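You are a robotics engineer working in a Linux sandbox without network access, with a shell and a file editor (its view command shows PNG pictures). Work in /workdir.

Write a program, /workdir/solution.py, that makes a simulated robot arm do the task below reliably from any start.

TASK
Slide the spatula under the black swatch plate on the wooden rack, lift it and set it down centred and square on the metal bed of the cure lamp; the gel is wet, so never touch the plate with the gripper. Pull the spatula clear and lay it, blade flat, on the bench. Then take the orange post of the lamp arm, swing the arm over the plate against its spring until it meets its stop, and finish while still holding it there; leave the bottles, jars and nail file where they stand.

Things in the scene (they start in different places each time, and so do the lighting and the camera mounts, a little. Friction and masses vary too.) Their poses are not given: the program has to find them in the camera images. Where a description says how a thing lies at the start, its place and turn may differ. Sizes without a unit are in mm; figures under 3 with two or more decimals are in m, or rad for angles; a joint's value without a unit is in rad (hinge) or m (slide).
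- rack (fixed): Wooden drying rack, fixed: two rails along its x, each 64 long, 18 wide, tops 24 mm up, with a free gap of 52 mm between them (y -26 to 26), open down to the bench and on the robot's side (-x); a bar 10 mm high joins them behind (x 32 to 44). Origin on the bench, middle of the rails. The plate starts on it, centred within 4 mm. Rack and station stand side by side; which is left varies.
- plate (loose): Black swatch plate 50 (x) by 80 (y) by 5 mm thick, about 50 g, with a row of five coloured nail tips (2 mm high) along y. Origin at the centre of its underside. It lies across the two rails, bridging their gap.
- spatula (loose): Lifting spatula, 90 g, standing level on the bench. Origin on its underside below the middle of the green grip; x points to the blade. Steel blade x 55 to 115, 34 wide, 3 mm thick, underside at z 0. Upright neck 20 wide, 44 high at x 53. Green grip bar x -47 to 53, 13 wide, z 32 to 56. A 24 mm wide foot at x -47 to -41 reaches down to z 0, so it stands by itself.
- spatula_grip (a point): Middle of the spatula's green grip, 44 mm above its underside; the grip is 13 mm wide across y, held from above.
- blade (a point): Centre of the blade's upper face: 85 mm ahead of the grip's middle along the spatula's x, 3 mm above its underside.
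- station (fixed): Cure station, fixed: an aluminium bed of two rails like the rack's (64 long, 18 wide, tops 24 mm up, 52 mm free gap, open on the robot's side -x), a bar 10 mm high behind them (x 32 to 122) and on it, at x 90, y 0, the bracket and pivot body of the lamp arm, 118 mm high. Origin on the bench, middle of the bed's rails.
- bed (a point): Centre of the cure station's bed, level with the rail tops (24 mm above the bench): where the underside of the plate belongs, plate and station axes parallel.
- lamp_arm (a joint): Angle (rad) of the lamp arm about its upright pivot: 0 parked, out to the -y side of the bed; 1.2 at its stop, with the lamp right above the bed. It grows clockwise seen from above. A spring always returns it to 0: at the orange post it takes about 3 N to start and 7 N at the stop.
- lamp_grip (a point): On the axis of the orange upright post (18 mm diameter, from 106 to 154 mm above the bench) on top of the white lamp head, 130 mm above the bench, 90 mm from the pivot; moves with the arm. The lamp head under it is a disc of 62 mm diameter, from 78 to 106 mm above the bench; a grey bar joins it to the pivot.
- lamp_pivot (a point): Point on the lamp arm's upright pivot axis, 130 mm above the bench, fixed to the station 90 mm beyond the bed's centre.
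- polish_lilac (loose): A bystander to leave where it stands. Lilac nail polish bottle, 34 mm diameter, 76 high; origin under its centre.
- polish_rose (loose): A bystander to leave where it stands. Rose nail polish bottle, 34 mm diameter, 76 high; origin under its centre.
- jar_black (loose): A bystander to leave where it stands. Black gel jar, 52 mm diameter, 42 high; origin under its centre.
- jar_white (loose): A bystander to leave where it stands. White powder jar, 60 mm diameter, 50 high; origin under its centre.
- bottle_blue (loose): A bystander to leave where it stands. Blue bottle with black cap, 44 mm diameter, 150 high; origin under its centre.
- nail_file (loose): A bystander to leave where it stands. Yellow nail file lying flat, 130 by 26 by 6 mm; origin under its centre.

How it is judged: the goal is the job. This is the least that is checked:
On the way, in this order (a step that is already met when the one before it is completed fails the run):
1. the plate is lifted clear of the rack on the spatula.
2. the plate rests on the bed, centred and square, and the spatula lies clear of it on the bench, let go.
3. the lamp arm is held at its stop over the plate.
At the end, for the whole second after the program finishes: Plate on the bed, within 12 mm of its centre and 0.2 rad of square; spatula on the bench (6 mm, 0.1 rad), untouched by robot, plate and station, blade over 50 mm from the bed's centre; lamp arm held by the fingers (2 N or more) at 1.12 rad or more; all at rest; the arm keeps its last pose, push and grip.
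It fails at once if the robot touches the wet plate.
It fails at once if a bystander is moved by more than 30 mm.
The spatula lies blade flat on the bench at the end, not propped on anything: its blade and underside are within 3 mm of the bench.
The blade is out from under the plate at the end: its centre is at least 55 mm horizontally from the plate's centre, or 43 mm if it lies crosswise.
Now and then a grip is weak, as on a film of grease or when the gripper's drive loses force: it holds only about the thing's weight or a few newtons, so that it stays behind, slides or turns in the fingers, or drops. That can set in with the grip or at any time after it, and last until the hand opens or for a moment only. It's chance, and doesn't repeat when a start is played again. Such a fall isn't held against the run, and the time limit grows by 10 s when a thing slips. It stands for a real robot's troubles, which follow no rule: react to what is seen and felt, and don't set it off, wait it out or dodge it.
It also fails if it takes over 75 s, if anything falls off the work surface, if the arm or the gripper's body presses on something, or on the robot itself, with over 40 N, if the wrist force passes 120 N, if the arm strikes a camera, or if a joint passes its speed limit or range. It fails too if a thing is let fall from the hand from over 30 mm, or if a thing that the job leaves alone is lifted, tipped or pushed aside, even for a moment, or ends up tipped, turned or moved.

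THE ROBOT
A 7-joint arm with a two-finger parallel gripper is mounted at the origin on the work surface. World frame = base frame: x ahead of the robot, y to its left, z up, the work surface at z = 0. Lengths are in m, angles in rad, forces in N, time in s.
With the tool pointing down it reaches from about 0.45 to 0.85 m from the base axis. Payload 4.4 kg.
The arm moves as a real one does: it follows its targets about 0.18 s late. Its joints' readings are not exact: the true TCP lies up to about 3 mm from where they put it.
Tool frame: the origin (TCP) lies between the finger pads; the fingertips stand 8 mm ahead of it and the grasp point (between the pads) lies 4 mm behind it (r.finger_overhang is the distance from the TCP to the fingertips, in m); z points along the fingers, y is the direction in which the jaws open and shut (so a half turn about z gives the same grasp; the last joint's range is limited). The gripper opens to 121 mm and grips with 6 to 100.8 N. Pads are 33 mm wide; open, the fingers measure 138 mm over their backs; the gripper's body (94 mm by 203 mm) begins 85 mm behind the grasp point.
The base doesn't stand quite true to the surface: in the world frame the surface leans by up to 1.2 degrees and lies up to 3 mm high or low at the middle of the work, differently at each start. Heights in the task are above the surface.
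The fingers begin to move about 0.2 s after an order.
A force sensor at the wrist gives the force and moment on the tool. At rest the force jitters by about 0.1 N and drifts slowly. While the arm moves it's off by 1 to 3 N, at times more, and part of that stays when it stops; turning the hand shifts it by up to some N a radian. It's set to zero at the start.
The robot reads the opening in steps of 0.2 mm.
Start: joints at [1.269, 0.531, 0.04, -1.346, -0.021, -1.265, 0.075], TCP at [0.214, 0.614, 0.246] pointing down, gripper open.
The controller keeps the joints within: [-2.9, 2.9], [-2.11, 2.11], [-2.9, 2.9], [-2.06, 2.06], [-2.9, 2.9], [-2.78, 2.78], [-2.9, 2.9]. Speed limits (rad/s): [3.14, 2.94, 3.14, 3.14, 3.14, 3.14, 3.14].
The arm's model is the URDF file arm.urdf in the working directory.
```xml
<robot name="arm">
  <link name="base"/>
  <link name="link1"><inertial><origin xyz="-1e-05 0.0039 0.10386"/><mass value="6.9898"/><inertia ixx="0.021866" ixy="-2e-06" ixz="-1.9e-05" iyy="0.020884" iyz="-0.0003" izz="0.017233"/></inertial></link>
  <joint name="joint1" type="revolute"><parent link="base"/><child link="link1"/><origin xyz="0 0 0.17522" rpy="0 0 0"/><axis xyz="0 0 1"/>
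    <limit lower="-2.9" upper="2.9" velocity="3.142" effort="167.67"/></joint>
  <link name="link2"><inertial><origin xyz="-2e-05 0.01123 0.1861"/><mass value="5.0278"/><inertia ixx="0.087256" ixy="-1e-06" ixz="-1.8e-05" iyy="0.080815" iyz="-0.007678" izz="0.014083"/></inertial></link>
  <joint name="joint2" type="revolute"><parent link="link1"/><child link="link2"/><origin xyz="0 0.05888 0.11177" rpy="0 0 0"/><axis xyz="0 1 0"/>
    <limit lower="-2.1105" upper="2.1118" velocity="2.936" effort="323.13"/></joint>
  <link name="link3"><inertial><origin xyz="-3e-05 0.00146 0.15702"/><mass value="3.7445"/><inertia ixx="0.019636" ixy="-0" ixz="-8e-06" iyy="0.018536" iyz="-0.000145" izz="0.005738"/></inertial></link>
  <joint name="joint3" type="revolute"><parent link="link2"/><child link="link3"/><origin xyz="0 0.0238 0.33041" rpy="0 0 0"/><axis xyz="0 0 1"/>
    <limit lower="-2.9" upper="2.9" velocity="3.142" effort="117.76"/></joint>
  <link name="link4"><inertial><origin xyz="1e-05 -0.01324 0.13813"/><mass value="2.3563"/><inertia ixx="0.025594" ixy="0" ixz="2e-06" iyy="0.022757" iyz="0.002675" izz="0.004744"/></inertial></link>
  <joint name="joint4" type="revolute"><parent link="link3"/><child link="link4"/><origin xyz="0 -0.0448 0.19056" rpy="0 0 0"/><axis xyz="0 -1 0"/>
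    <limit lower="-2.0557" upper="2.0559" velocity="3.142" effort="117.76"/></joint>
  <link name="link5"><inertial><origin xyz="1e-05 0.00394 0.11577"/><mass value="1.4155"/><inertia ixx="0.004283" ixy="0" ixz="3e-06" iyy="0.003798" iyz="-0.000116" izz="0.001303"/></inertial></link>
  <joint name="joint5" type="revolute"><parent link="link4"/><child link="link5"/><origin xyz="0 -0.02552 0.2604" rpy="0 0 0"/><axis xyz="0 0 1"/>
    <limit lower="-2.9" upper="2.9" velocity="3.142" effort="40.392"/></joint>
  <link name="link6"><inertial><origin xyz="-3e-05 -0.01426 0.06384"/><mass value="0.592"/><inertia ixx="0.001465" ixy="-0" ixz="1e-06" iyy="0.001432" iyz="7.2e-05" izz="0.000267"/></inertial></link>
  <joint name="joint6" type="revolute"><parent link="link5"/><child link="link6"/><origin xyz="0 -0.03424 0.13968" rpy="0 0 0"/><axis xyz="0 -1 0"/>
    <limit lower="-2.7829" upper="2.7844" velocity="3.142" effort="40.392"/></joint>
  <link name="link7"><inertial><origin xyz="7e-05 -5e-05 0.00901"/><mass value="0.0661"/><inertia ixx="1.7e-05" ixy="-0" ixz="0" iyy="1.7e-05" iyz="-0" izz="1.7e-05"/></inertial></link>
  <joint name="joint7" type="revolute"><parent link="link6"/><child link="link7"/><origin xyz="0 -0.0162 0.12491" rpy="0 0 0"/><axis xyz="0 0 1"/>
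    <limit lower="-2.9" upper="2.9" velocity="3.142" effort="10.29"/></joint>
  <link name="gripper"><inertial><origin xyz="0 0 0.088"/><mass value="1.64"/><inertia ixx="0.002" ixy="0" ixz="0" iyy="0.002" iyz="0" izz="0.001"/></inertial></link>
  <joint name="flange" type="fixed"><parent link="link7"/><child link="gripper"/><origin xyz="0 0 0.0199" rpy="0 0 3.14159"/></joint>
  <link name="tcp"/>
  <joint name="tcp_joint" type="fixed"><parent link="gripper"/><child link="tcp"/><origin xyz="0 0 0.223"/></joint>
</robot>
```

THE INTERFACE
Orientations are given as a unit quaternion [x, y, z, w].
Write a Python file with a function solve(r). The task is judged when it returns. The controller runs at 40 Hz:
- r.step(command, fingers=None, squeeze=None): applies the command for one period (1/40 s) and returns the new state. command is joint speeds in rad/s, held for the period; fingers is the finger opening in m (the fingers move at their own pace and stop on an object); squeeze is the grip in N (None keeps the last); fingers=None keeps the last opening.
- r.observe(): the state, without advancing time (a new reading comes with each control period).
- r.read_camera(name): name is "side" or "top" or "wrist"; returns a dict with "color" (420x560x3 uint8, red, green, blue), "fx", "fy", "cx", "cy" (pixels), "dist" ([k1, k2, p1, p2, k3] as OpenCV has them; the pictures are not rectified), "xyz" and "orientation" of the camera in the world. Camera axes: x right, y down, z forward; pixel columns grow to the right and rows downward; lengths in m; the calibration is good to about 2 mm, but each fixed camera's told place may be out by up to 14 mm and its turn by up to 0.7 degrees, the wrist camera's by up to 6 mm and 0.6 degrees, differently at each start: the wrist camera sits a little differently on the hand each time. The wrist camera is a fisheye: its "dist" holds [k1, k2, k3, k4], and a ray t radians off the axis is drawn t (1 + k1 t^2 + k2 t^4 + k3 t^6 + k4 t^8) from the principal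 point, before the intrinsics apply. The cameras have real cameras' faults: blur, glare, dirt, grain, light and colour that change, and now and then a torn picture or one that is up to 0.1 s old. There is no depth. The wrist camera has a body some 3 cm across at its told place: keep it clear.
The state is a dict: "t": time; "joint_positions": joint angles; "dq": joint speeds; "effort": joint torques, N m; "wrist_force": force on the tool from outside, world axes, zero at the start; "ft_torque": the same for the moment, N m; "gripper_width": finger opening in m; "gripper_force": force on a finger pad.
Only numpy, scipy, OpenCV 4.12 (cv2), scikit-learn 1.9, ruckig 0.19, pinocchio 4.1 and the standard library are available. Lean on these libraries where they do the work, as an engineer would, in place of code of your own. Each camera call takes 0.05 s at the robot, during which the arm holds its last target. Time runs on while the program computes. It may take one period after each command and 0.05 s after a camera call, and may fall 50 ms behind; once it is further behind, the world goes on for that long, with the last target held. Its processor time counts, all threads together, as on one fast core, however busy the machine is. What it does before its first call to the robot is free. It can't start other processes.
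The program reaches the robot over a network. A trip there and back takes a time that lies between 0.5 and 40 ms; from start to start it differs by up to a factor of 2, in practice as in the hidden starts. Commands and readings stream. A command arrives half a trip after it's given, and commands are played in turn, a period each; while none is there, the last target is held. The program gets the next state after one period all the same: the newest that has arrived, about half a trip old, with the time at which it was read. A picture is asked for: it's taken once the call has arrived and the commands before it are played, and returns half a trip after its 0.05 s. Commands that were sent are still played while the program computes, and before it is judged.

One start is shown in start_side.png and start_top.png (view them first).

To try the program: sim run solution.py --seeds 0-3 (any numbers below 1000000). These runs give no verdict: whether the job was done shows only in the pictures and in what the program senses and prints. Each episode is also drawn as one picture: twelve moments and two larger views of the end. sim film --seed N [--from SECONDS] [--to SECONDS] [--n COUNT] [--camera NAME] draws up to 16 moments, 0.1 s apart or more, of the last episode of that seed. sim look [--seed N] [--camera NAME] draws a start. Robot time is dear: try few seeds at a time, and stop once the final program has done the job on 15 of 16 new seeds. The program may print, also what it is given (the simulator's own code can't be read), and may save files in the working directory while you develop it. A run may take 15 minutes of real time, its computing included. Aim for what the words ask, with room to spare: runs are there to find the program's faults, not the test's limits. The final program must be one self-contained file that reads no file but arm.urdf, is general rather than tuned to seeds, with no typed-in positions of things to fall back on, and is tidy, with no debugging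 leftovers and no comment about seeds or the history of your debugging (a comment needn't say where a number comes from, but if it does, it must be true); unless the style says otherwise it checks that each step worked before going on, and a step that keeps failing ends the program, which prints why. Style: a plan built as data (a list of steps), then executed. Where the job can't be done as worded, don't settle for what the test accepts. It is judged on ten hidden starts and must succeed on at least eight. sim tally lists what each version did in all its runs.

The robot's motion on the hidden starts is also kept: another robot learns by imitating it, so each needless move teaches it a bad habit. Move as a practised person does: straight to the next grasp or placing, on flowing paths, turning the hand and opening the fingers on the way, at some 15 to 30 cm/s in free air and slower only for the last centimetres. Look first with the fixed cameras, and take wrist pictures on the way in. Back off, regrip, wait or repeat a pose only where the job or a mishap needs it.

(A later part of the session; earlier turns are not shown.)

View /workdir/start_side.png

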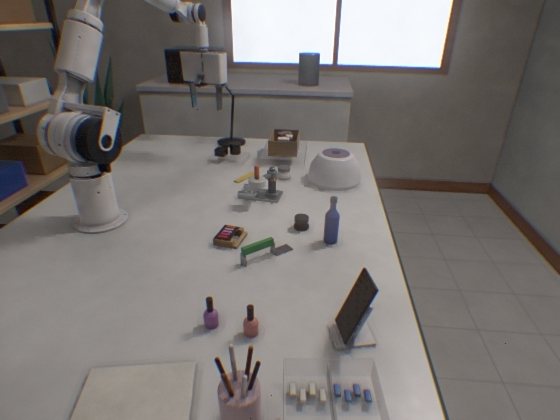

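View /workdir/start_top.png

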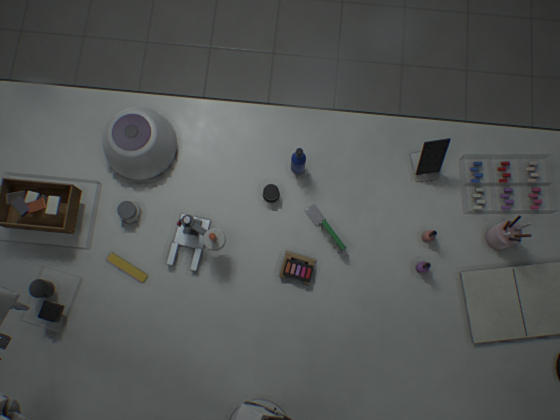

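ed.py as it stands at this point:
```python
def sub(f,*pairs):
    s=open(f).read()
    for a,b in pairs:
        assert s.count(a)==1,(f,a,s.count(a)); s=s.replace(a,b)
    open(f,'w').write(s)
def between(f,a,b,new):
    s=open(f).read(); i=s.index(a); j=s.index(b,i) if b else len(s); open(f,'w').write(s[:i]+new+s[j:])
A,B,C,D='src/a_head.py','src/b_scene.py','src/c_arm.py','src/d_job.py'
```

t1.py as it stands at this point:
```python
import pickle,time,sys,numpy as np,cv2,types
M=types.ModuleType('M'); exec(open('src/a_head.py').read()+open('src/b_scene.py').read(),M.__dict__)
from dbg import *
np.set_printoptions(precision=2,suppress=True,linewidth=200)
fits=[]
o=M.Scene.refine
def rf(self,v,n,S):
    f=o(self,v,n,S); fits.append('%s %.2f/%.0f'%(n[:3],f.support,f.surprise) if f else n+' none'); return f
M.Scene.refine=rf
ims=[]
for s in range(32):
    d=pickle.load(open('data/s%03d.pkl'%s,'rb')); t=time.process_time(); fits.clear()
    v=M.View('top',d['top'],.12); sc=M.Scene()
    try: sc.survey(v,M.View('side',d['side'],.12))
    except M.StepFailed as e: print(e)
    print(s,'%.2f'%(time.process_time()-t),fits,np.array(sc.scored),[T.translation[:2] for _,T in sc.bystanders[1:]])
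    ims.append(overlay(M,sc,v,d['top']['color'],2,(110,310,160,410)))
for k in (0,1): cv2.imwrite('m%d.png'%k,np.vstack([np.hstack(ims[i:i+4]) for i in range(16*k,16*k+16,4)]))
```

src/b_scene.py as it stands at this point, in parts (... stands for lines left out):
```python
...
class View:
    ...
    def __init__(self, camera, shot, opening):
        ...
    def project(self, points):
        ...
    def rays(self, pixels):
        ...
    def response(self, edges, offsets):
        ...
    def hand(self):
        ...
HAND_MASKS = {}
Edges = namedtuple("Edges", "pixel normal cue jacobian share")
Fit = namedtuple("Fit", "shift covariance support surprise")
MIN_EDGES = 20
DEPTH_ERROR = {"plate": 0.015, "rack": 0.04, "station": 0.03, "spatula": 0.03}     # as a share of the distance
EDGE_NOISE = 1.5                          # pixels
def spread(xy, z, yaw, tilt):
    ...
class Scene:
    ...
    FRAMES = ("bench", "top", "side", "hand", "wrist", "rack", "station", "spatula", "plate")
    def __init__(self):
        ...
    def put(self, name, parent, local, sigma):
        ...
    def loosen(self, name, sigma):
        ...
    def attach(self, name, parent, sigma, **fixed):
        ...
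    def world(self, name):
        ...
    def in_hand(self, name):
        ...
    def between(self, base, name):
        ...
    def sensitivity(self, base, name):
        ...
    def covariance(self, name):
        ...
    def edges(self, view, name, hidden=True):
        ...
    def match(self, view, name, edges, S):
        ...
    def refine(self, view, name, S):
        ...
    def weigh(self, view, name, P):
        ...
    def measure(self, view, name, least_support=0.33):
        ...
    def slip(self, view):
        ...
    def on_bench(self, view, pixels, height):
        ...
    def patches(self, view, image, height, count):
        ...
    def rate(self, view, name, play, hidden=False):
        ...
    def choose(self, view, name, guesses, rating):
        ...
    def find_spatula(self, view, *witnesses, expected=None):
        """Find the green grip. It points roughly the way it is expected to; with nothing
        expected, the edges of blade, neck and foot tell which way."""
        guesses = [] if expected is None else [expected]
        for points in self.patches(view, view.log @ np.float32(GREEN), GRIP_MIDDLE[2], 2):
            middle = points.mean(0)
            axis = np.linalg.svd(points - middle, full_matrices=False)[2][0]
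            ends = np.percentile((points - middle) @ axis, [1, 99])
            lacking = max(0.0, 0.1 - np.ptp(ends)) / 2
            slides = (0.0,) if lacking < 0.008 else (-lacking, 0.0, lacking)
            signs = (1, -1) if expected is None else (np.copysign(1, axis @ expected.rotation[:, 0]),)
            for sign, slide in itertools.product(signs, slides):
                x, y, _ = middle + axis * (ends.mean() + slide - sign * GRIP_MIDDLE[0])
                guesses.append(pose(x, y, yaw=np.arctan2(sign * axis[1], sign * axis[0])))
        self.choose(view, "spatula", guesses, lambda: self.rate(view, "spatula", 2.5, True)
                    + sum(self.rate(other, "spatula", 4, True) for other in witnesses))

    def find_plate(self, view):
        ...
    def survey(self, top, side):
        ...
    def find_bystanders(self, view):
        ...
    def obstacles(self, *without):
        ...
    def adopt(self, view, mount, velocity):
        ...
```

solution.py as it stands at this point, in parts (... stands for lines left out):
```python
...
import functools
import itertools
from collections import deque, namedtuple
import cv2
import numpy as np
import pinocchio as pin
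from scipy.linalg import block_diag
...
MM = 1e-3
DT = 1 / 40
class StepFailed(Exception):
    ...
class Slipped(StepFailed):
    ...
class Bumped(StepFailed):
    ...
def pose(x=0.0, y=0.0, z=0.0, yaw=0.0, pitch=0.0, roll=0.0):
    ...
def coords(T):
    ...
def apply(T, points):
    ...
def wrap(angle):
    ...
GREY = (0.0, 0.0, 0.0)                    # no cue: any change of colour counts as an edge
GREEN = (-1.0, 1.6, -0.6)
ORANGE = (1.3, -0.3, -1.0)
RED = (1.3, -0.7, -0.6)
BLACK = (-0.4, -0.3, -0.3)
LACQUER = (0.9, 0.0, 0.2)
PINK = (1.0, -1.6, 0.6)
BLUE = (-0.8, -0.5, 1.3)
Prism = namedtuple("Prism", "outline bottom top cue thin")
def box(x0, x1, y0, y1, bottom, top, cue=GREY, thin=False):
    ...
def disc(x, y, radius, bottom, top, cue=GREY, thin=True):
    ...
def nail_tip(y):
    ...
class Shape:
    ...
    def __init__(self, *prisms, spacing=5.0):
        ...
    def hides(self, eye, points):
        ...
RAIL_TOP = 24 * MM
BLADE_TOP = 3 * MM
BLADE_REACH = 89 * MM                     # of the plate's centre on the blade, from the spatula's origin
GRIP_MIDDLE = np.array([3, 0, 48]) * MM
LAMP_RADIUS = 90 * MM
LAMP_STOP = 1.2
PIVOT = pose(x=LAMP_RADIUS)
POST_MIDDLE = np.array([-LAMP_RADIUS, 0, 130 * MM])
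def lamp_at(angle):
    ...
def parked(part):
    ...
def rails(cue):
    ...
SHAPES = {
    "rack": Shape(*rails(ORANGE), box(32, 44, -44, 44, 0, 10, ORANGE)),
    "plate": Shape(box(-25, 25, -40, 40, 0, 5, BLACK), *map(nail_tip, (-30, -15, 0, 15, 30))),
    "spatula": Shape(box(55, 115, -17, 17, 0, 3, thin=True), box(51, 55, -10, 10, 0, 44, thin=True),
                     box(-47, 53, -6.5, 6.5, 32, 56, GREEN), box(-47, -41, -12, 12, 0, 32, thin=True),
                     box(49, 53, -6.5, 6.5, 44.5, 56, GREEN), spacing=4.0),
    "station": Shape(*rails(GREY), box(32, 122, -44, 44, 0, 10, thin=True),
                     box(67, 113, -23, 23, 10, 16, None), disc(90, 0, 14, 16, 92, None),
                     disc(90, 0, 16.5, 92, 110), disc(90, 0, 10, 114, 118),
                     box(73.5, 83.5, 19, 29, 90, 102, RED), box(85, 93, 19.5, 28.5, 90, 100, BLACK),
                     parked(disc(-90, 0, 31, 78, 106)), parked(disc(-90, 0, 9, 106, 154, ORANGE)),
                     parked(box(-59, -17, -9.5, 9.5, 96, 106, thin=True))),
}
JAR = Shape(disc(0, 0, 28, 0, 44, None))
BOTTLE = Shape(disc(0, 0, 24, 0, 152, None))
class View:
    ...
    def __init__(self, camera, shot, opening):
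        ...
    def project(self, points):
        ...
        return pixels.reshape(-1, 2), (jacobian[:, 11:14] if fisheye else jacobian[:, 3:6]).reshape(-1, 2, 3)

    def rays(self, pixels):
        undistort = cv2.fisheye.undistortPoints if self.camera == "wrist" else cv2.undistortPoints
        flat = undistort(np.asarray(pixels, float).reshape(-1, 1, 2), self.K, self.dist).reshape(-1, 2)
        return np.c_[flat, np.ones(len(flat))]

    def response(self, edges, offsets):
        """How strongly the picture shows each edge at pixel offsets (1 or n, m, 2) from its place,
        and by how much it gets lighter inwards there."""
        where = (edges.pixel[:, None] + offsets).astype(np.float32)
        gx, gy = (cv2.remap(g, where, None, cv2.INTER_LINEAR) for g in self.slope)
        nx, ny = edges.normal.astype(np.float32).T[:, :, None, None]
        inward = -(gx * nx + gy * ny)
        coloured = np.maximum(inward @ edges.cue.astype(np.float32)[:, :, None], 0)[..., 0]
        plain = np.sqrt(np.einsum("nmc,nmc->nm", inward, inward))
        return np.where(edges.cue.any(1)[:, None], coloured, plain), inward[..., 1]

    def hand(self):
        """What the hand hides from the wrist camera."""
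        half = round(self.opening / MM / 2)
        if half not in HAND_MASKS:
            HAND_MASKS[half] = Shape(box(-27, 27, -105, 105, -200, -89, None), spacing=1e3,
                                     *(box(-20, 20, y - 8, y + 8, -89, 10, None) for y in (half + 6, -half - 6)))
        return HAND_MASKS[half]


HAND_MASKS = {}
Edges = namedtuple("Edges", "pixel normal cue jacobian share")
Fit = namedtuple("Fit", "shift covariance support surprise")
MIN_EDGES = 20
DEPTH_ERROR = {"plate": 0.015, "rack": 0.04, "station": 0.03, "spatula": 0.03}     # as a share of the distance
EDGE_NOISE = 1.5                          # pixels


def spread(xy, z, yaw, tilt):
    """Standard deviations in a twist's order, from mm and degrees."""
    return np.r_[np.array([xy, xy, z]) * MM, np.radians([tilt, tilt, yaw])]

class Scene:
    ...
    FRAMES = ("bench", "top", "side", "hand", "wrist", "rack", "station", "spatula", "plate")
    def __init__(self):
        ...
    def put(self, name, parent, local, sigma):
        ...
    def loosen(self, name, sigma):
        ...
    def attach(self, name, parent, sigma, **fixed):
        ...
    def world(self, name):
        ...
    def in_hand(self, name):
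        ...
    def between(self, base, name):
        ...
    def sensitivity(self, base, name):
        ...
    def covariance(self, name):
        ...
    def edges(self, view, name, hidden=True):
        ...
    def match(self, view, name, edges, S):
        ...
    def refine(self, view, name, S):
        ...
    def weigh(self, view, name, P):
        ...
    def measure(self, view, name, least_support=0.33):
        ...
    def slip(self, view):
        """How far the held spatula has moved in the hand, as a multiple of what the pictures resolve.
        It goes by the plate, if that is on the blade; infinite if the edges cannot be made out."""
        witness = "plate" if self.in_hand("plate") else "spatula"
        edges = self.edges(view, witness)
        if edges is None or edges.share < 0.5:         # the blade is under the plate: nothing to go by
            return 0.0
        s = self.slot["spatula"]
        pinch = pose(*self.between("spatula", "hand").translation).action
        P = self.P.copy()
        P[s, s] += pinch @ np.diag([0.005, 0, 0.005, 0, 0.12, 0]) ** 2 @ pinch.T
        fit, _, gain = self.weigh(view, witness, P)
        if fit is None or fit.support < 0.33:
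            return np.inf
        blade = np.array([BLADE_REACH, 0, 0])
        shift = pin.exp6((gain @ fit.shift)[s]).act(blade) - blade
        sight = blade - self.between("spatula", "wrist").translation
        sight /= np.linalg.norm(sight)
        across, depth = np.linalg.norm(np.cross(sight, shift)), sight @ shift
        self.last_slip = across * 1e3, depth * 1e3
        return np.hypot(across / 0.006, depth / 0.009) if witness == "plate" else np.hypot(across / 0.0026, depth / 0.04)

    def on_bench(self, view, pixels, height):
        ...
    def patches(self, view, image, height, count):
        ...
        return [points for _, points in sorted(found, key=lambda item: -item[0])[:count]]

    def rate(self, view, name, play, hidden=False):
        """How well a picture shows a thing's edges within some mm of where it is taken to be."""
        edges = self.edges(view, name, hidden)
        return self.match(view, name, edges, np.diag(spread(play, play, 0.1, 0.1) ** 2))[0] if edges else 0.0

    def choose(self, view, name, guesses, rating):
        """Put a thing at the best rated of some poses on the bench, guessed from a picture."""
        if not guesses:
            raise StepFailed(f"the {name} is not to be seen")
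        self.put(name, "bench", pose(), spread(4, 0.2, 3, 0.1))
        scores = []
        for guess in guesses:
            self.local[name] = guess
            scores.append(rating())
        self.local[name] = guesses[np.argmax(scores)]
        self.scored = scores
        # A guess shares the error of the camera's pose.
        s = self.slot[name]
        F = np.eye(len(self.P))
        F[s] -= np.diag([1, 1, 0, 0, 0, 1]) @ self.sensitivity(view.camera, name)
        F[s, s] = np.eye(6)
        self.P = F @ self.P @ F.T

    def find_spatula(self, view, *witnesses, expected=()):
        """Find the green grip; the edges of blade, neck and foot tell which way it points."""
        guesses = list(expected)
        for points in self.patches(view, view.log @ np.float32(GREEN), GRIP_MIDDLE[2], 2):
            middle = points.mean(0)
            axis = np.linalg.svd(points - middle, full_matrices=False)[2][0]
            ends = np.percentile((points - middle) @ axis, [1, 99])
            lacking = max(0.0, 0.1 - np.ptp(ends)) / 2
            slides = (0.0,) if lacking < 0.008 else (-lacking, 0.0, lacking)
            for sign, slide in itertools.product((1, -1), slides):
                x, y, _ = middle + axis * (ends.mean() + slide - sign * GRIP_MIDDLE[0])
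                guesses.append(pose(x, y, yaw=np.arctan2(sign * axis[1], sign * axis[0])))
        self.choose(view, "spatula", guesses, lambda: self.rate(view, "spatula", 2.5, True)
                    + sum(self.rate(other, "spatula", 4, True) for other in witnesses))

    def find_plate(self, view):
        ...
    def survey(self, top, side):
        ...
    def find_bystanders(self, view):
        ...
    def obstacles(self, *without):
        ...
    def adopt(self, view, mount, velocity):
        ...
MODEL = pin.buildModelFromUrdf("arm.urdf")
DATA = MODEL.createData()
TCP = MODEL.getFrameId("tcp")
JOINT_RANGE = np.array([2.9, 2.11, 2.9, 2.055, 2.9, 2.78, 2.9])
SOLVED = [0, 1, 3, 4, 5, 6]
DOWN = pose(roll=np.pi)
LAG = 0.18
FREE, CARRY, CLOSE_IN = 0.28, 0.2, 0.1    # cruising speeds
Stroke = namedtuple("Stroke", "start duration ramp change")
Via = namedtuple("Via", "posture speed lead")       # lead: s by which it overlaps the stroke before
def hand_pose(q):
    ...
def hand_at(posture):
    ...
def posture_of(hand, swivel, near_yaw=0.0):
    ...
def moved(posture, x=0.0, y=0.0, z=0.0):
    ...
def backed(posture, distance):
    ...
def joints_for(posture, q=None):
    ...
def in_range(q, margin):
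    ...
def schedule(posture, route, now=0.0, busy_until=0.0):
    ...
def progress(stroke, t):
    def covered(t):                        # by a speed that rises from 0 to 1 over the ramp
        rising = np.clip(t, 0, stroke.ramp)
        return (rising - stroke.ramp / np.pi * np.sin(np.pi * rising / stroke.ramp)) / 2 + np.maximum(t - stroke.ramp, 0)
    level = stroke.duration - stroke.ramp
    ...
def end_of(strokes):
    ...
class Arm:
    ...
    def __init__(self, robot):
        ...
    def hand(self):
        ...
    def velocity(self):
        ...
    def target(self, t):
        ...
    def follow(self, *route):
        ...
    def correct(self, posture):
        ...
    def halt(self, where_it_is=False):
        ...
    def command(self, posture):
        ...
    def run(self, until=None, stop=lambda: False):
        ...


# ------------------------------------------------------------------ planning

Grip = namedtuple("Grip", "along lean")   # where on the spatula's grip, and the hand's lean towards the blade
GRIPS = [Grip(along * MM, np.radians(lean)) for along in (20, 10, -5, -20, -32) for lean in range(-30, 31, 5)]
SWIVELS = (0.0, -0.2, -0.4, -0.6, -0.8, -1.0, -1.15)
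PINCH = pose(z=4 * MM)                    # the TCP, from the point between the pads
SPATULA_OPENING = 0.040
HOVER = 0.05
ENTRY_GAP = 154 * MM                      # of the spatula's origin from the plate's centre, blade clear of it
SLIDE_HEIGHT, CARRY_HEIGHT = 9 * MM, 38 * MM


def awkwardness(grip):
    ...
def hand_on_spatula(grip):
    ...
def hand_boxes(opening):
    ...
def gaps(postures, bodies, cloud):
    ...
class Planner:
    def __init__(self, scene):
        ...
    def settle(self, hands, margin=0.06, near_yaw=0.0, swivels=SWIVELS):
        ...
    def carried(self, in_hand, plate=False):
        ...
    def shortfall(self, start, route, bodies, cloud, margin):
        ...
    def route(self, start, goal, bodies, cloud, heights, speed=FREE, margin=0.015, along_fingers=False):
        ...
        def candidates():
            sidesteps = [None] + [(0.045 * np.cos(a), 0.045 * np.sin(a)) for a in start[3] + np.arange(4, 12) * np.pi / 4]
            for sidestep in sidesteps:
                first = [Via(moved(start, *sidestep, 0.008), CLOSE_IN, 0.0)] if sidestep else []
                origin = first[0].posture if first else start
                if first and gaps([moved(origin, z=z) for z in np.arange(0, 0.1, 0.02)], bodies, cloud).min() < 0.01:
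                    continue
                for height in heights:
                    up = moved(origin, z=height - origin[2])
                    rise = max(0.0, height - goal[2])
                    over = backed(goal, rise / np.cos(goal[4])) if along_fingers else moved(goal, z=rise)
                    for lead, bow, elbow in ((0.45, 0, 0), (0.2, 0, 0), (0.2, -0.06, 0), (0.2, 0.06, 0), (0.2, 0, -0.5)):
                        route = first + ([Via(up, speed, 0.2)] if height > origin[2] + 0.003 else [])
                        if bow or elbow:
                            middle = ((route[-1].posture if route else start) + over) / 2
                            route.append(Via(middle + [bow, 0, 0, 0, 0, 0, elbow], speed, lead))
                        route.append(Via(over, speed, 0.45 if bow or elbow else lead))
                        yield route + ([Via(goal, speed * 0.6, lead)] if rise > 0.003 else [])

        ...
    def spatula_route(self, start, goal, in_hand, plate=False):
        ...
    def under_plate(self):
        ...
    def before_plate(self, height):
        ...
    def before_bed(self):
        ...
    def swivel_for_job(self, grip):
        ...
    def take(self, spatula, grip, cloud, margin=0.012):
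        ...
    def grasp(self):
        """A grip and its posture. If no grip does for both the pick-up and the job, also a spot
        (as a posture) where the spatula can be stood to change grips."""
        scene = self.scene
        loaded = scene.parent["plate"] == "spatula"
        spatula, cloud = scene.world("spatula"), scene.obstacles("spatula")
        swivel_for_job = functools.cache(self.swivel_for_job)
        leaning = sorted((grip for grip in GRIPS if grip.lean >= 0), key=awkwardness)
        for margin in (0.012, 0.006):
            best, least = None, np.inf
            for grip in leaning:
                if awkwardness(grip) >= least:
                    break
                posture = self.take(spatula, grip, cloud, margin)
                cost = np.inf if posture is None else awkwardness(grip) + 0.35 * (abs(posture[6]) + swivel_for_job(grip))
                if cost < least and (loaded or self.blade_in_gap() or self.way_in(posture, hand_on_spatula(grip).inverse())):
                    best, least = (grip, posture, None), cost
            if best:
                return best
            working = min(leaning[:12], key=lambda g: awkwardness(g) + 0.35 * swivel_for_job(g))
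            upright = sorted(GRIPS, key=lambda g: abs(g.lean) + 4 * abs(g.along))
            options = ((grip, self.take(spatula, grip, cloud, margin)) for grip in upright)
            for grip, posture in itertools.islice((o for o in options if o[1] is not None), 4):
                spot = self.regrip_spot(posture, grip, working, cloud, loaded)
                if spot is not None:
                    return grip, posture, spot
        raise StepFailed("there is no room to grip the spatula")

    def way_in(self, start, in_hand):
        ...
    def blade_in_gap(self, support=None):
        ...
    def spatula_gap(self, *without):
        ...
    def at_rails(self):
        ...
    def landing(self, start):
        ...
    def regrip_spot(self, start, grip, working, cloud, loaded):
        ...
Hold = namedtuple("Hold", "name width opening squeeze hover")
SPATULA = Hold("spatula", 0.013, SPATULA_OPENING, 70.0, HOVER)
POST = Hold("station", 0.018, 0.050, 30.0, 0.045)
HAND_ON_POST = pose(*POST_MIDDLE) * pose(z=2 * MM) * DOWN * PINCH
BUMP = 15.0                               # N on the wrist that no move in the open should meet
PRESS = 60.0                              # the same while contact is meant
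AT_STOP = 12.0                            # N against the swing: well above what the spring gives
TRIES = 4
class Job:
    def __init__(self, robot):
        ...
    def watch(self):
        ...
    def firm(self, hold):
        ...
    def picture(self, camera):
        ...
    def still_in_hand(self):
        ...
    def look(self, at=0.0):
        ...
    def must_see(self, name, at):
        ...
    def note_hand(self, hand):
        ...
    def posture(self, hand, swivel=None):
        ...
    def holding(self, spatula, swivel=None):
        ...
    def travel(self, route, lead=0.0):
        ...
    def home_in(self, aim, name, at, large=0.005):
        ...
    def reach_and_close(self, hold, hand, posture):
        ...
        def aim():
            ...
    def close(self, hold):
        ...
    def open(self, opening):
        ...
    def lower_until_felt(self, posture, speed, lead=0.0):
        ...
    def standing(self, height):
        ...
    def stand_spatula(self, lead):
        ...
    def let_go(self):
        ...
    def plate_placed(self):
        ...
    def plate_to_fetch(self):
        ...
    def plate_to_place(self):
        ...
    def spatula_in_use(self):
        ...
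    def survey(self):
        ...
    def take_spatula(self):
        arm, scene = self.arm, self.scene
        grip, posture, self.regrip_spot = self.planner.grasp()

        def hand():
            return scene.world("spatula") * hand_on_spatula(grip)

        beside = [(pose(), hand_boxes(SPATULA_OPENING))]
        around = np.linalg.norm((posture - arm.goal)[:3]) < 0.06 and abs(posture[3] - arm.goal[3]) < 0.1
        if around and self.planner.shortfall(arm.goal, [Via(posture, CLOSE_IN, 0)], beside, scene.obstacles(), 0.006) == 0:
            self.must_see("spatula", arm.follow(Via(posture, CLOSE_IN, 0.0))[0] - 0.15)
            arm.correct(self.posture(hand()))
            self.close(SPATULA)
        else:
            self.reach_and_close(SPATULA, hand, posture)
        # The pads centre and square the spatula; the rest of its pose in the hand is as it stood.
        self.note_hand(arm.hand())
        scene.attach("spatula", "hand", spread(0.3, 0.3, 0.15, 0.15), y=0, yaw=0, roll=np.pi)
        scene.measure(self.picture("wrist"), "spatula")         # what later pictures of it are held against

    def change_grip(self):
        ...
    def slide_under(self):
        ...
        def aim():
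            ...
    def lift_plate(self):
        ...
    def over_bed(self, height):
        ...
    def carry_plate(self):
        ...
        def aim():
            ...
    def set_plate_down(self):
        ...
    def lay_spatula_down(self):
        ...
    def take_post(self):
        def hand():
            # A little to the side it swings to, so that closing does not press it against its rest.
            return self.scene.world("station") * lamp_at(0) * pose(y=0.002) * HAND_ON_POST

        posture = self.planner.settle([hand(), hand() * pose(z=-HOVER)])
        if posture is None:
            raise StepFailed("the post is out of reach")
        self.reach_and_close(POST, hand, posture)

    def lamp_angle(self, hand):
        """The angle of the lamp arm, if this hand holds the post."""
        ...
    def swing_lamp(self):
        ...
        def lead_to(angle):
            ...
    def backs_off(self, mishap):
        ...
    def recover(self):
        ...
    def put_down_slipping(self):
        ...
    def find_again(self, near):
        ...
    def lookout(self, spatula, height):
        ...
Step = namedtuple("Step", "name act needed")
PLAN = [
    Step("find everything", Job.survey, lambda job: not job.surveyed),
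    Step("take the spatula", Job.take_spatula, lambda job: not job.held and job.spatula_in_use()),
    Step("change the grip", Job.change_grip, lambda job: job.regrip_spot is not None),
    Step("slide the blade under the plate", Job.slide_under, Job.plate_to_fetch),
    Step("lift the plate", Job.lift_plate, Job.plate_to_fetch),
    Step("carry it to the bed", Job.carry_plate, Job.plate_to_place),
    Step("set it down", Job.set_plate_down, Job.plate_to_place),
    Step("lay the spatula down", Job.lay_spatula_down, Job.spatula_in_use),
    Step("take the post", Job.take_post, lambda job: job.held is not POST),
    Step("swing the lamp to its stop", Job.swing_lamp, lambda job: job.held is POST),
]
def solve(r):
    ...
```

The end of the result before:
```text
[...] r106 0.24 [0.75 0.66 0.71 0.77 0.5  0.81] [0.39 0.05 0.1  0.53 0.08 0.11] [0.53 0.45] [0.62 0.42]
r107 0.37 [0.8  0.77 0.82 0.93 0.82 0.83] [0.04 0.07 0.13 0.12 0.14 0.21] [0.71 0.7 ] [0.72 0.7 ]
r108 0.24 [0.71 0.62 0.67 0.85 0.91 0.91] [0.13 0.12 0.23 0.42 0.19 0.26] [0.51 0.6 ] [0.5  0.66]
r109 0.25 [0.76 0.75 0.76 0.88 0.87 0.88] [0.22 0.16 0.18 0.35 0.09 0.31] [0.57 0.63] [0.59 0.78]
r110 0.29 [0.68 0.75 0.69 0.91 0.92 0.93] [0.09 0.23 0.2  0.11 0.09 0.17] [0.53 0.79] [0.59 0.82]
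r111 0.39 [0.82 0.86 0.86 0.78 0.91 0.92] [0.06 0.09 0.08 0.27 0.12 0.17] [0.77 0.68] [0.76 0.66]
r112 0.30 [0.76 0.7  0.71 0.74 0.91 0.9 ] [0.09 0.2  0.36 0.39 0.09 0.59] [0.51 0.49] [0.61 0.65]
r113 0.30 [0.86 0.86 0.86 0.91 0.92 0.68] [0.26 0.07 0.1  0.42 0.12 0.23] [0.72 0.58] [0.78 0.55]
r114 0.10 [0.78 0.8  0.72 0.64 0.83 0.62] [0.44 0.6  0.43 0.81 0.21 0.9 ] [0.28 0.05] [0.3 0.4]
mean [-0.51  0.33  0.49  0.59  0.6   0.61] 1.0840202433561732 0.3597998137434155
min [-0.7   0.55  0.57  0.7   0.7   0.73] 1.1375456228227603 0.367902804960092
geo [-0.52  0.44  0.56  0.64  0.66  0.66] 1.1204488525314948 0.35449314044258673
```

```bash
cd /workdir && python - <<'E'
from ed import *
sub(B,('''        where = (edges.pixel[:, None] + offsets).astype(np.float32)
        gx, gy = (cv2.remap(g, where, None, cv2.INTER_LINEAR) for g in self.slope)
        nx, ny = edges.normal.astype(np.float32).T[:, :, None, None]
        inward = -(gx * nx + gy * ny)
''','''        inward = self.gradient(edges.pixel[:, None] + offsets, -edges.normal)
'''),
('''    def response(self, edges, offsets):''','''    def gradient(self, pixels, directions):
        """The change of colour at pixels (n, m, 2), in directions (1 or n, 2)."""
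        gx, gy = (cv2.remap(g, pixels.astype(np.float32), None, cv2.INTER_LINEAR) for g in self.slope)
        dx, dy = directions.astype(np.float32).T[:, :, None, None]
        return gx * dx + gy * dy

    def response(self, edges, offsets):'''),
('''    def choose(self, view,''','''    def rate_blade(self, view):
        """How evenly the blade's three free sides stand out, each within 4 mm. Clutter has edges
        too, but not of one contrast all along a side."""
        T, scores = self.between(view.camera, "spatula"), []
        corners = np.array([[64, 17, 1.5], [115, 17, 1.5], [115, -17, 1.5], [64, -17, 1.5]]) * MM
        for a, b in zip(corners, corners[1:]):
            aside = np.cross(b - a, [0, 0, MM]) / np.linalg.norm(b - a)
            points = a + np.linspace(0.1, 0.9, 12)[:, None, None] * (b - a) + np.arange(-4, 5)[:, None] * aside
            pixels = view.project(apply(T, points))[0].reshape(12, -1, 2)
            across = (pixels[-1, :1] - pixels[0, :1])[:, ::-1] * [1, -1]
            change = view.gradient(pixels, across / np.linalg.norm(across))
            change /= np.linalg.norm(change, axis=2, keepdims=True) + 0.03
            scores.append(np.linalg.norm(change.mean(0), axis=1).max())
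        return min(scores)

    def choose(self, view,'''),
('''        expected, the edges of blade, neck and foot tell which way."""''','''        expected, the blade tells which way."""'''),
('''lambda: self.rate(view, "spatula", 2.5, True)
                    + sum(self.rate(other, "spatula", 4, True) for other in witnesses))''',
'''lambda: self.rate(view, "spatula", 2.5, True) + self.rate_blade(view)
                    + sum(self.rate(other, "spatula", 4, True) + self.rate_blade(other) for other in witnesses))'''))
E
OMP_NUM_THREADS=1 python t9.py | awk '{print $1,$2}' | sort -k2 -n | head -12;  OMP_NUM_THREADS=1 python t9.py | tail -3; OMP_NUM_THREADS=1 python t1.py | sed 's/\[array.*//' | sed -n '1p;23,26p'
```

View /workdir/m1.png

```text
geo [0.44
mean [0.33
min [0.55
s22 0.13
s29 0.55
s14 0.74
s11 0.77
s24 0.77
s3 0.83
s13 0.86
r114 0.95
s6 1.03
mean [0.33 0.49 0.55 0.59 0.6  0.61] 1.1045452307890034 0.2852619109804828
min [0.55 0.57 0.7  0.7  0.71 0.73] 1.1678684368802972 0.2582597304672657
geo [0.44 0.56 0.56 0.64 0.66 0.66] 1.141713409542637 0.2724724503189829
0 0.26 ['pla 0.73/2', 'rac 0.48/2', 'sta 0.69/1', 'sta 0.62/8', 'rac 0.46/3', 'spa 0.80/0'] [2.44 1.21] 
22 0.30 ['pla 0.88/1', 'rac 0.63/1', 'sta 0.82/0', 'sta 0.63/2', 'rac 0.55/1', 'spa 0.62/20'] [1.26 1.15 0.51 1.52 1.98 1.54 1.18 1.3  1.05 0.38 0.57 2.11] 
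23 0.26 ['pla 0.87/1', 'rac 0.67/2', 'sta 0.84/1', 'sta 0.68/3', 'rac 0.52/1', 'spa 0.77/1'] [1.17 2.89 0.46 0.78] 
24 0.26 ['pla 0.93/4', 'rac 0.72/1', 'sta 0.79/2', 'sta 0.72/4', 'rac 0.48/1', 'spa 0.83/0'] [2.76 1.99] 
25 0.28 ['pla 0.84/1', 'rac 0.71/1', 'sta 0.80/1', 'sta 0.72/3', 'rac 0.55/2', 'spa 0.77/0'] [1.32 2.88 1.29 1.03 0.69 0.58 0.99 0.83]
```

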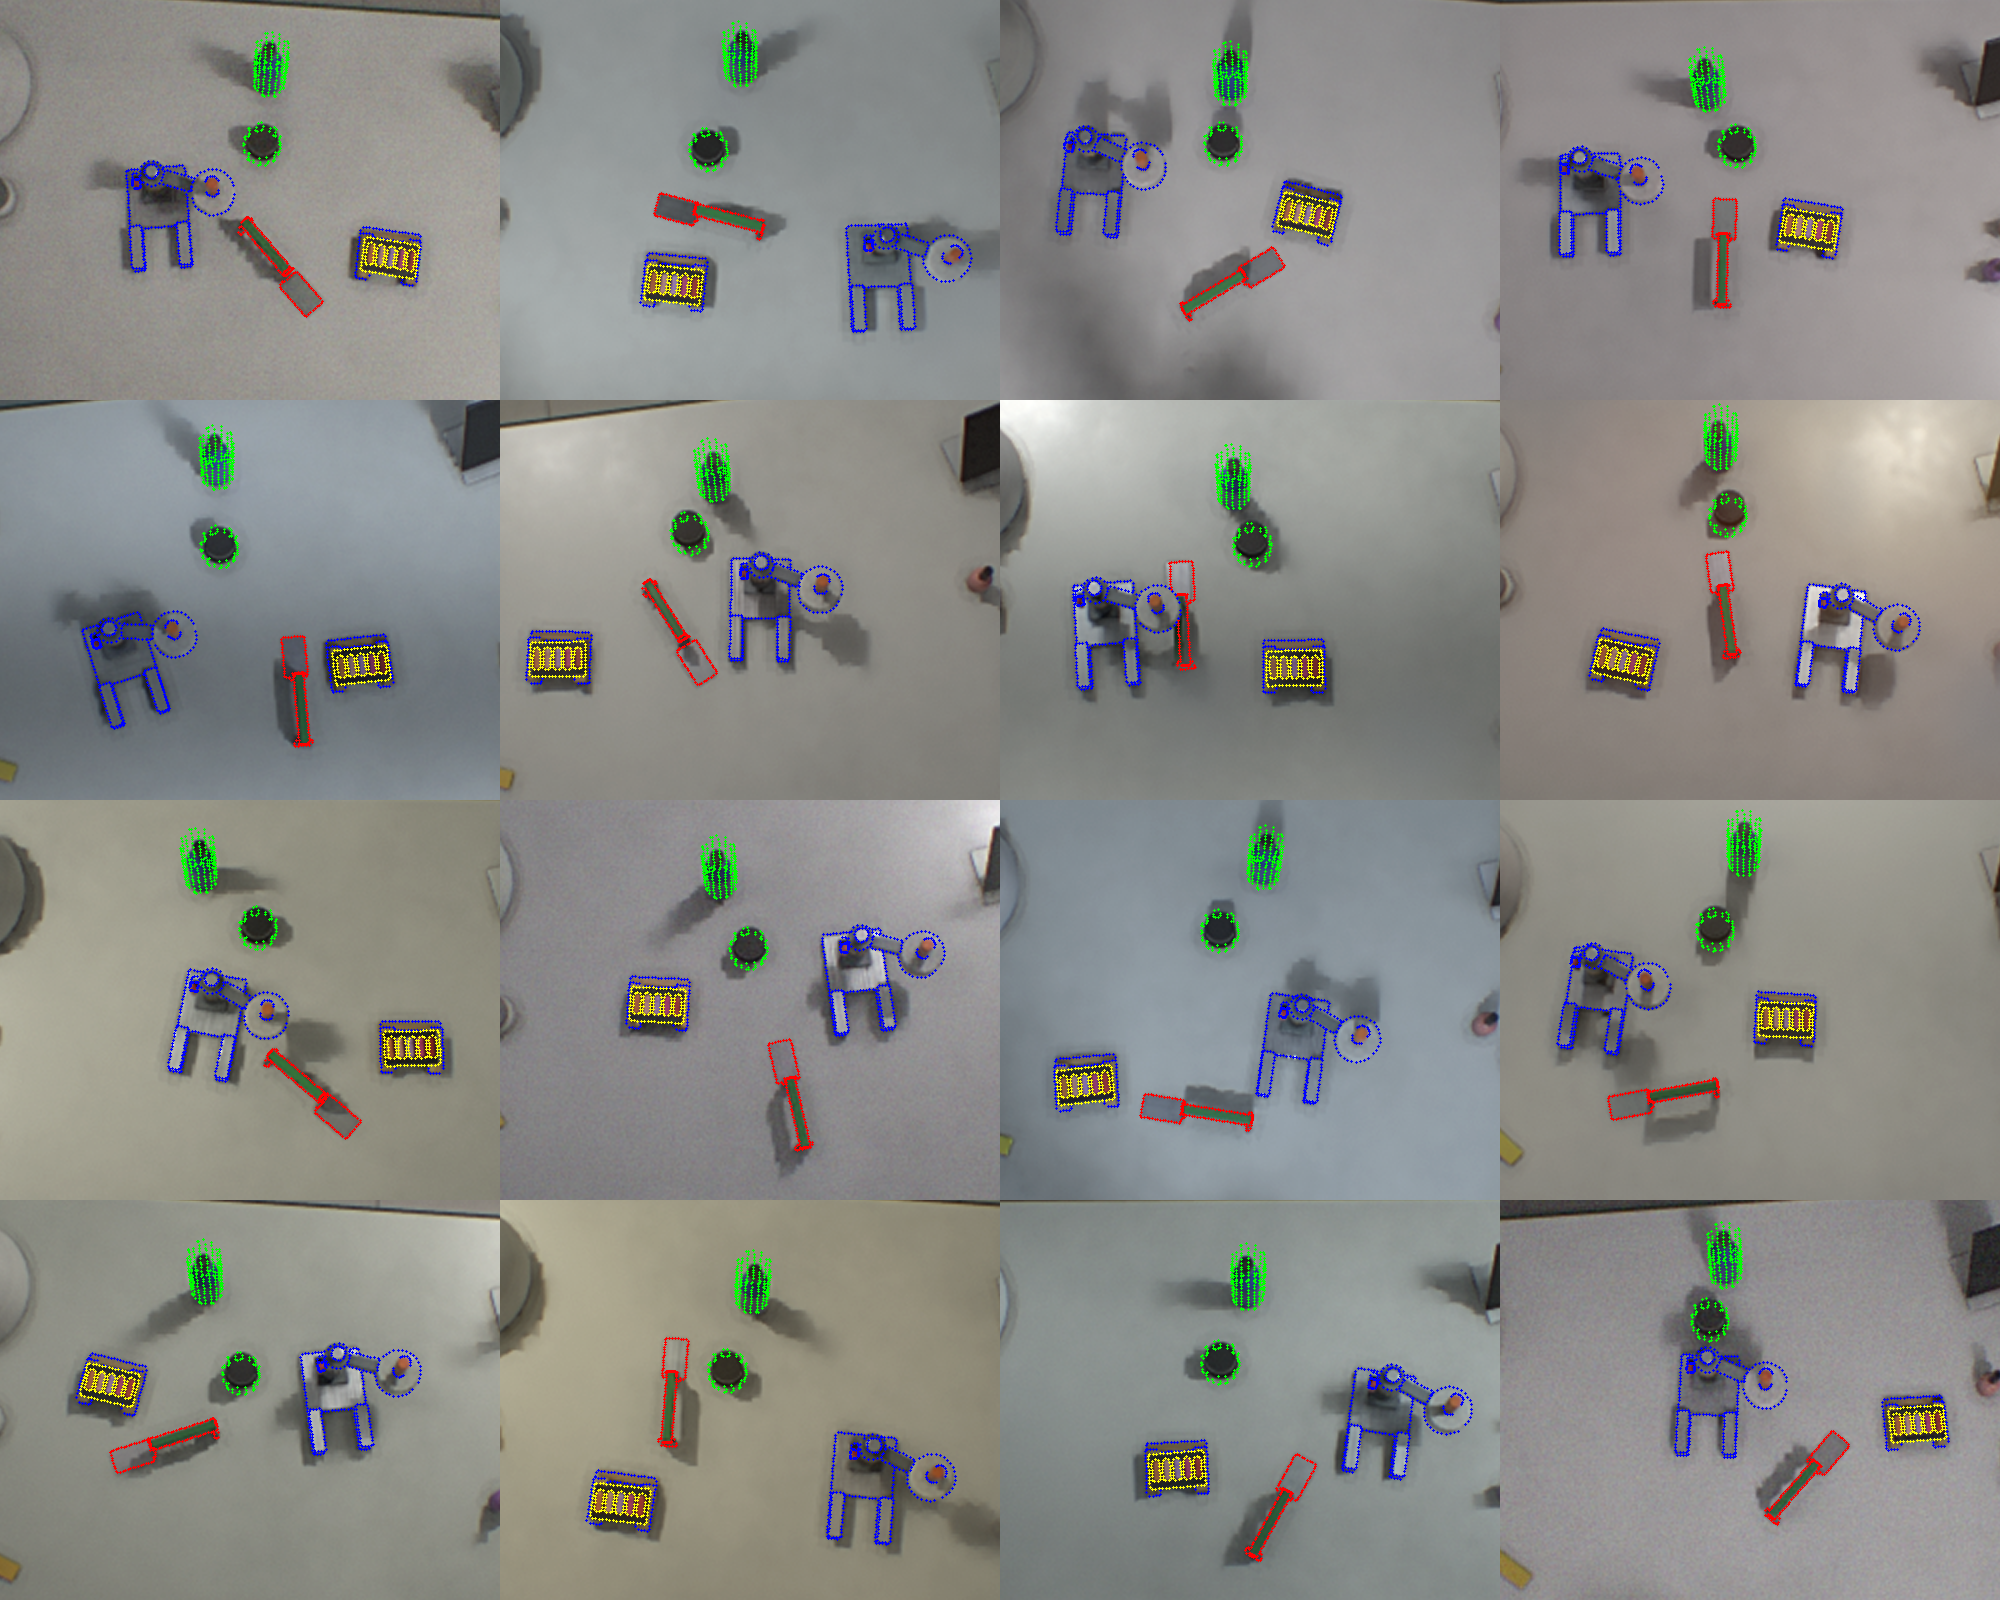

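```bash
cd /workdir && python - <<'E'
from ed import *
sub(B,('''        for points in self.patches(view, view.log @ np.float32(GREEN), GRIP_MIDDLE[2], 2):
''','''        pieces = self.patches(view, view.log @ np.float32(GREEN), GRIP_MIDDLE[2], 2)
        if len(pieces) == 2:                # something in front of the grip may cut it in two
            pieces.append(np.vstack(pieces))
        for points in pieces:
'''))
E
OMP_NUM_THREADS=1 python t9.py | awk '{print $1,$2}' | sort -k2 -n | head -8;  OMP_NUM_THREADS=1 python t9.py | tail -3; OMP_NUM_THREADS=1 python t1.py | sed 's/\[array.*//' | cut -c1-100 | awk '{print $1,$2,$(NF>14?14:NF)}' | tr '\n' ';'
python - <<'E'
from ed import *
sub(B,("        self.scored = scores\n",""),("        self.last_slip = across * 1e3, depth * 1e3\n",""),
('''        return np.hypot(across / 0.006, depth / 0.009) if witness == "plate" else np.hypot(across / 0.0026, depth / 0.04)
''','''        return np.linalg.norm(np.divide((across, depth), SLIP_RESOLVED[witness]))
'''),
('''EDGE_NOISE =''','''SLIP_RESOLVED = {"plate": (6 * MM, 9 * MM), "spatula": (2.6 * MM, 40 * MM)}        # across and along the sight line
EDGE_NOISE ='''),
('''        half = round(self.opening / MM / 2)
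        if half not in HAND_MASKS:
            HAND_MASKS[half] = Shape(box(-27, 27, -105, 105, -200, -89, None), spacing=1e3,
                                     *(box(-20, 20, y - 8, y + 8, -89, 10, None) for y in (half + 6, -half - 6)))
        return HAND_MASKS[half]


HAND_MASKS = {}
''','''        return hand_mask(round(self.opening / MM / 2))


@functools.cache
def hand_mask(half_opening):
    fingers = [box(-20, 20, y - 8, y + 8, -89, 10, None) for y in (half_opening + 6, -half_opening - 6)]
    return Shape(box(-27, 27, -105, 105, -200, -89, None), *fingers, spacing=1e3)


'''))
sub(C,('''        return (rising - stroke.ramp / np.pi * np.sin(np.pi * rising / stroke.ramp)) / 2 + np.maximum(t - stroke.ramp, 0)
''','''        wave = stroke.ramp / np.pi * np.sin(np.pi * rising / stroke.ramp)
        return (rising - wave) / 2 + np.maximum(t - stroke.ramp, 0)
'''),
('''            sidesteps = [None] + [(0.045 * np.cos(a), 0.045 * np.sin(a)) for a in start[3] + np.arange(4, 12) * np.pi / 4]
            for sidestep in sidesteps:
''','''            bearings = start[3] + np.arange(4, 12) * np.pi / 4
            for sidestep in [None] + [(0.045 * np.cos(a), 0.045 * np.sin(a)) for a in bearings]:
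'''),
('''                    for lead, bow, elbow in ((0.45, 0, 0), (0.2, 0, 0), (0.2, -0.06, 0), (0.2, 0.06, 0), (0.2, 0, -0.5)):
''','''                    for lead, bow, elbow in BENDS:
'''),
('''PINCH = pose''','''BENDS = ((0.45, 0, 0), (0.2, 0, 0), (0.2, -0.06, 0), (0.2, 0.06, 0), (0.2, 0, -0.5))    # overlap, bow in x, swivel
PINCH = pose'''),
('''                cost = np.inf if posture is None else awkwardness(grip) + 0.35 * (abs(posture[6]) + swivel_for_job(grip))
                if cost < least and (loaded or self.blade_in_gap() or self.way_in(posture, hand_on_spatula(grip).inverse())):
''','''                if posture is None:
                    continue
                cost = awkwardness(grip) + 0.35 * (abs(posture[6]) + swivel_for_job(grip))
                in_hand = hand_on_spatula(grip).inverse()
                if cost < least and (loaded or self.blade_in_gap() or self.way_in(posture, in_hand)):
'''))
sub(D,('''        beside = [(pose(), hand_boxes(SPATULA_OPENING))]
        around = np.linalg.norm((posture - arm.goal)[:3]) < 0.06 and abs(posture[3] - arm.goal[3]) < 0.1
        if around and self.planner.shortfall(arm.goal, [Via(posture, CLOSE_IN, 0)], beside, scene.obstacles(), 0.006) == 0:
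            self.must_see("spatula", arm.follow(Via(posture, CLOSE_IN, 0.0))[0] - 0.15)
''','''        direct, open_hand = Via(posture, CLOSE_IN, 0.0), [(pose(), hand_boxes(SPATULA_OPENING))]
        close_by = np.linalg.norm((posture - arm.goal)[:3]) < 0.06 and abs(posture[3] - arm.goal[3]) < 0.1
        if close_by and self.planner.shortfall(arm.goal, [direct], open_hand, scene.obstacles(), 0.006) == 0:
            self.must_see("spatula", arm.follow(direct)[0] - 0.15)
'''))
E
cat src/[a-d]_*.py > solution.py; echo; awk 'length>120{print FNR": "length}' solution.py
python - <<'E'
import ast,re,collections
s=open('/workdir/solution.py').read(); t=ast.parse(s)
names=[n.name for n in ast.walk(t) if isinstance(n,(ast.FunctionDef,ast.ClassDef))]+[n.id for n in ast.walk(t) if isinstance(n,ast.Name) and isinstance(n.ctx,ast.Store)]+[n.attr for n in ast.walk(t) if isinstance(n,ast.Attribute) and isinstance(n.ctx,ast.Store)]+[a.arg for a in ast.walk(t) if isinstance(a,ast.arg)]
print([n for n in set(names) if len(re.findall(r'\b%s\b'%n,s))<2])
for f in ast.walk(t):
    if isinstance(f,ast.FunctionDef):
        st={n.id for n in ast.walk(f) if isinstance(n,ast.Name) and isinstance(n.ctx,ast.Store)}|{a.arg for a in f.args.args}
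        ld={n.id for n in ast.walk(f) if isinstance(n,ast.Name) and isinstance(n.ctx,ast.Load)}
        if st-ld-{'_','self'}: print(f.name,st-ld-{'_','self'})
E
```

```text
geo [0.44
mean [0.33
min [0.55
s22 0.03
s29 0.55
s14 0.74
s11 0.77
s24 0.77
mean [0.33 0.49 0.55 0.59 0.6  0.61] 1.1052587443458999 0.2851283003592412
min [0.55 0.57 0.7  0.7  0.71 0.73] 1.1698671254429003 0.2592070237420755
geo [0.44 0.56 0.56 0.64 0.66 0.66] 1.1429865697068093 0.2723432014619801
0 0.26 0.80/0'];1 0.24 0.85/0'];2 0.27 0.83/0'];3 0.26 0.78/1'];4 0.27 0.85/1'];5 0.27 0.80/0'];6 0.27 0.89/0'];7 0.26 0.77/1'];8 0.26 0.84/0'];9 0.29 0.88/0'];10 0.26 0.86/0'];11 0.22 0.81/0'];12 0.25 0.74/1'];13 0.24 0.65/1'];14 0.27 0.84/0'];15 0.25 0.65/1'];16 0.24 0.76/1'];17 0.26 0.92/0'];18 0.24 0.89/0'];19 0.24 0.84/1'];20 0.25 0.85/0'];21 0.24 0.67/1'];22 0.31 0.71/2'];23 0.25 0.77/1'];24 0.24 0.83/0'];25 0.26 0.77/0'];26 0.25 0.89/0'];27 0.25 0.76/1'];28 0.23 0.74/2'];29 0.25 0.73/1'];30 0.25 0.72/2'];31 0.24 0.85/0'];
[]
```

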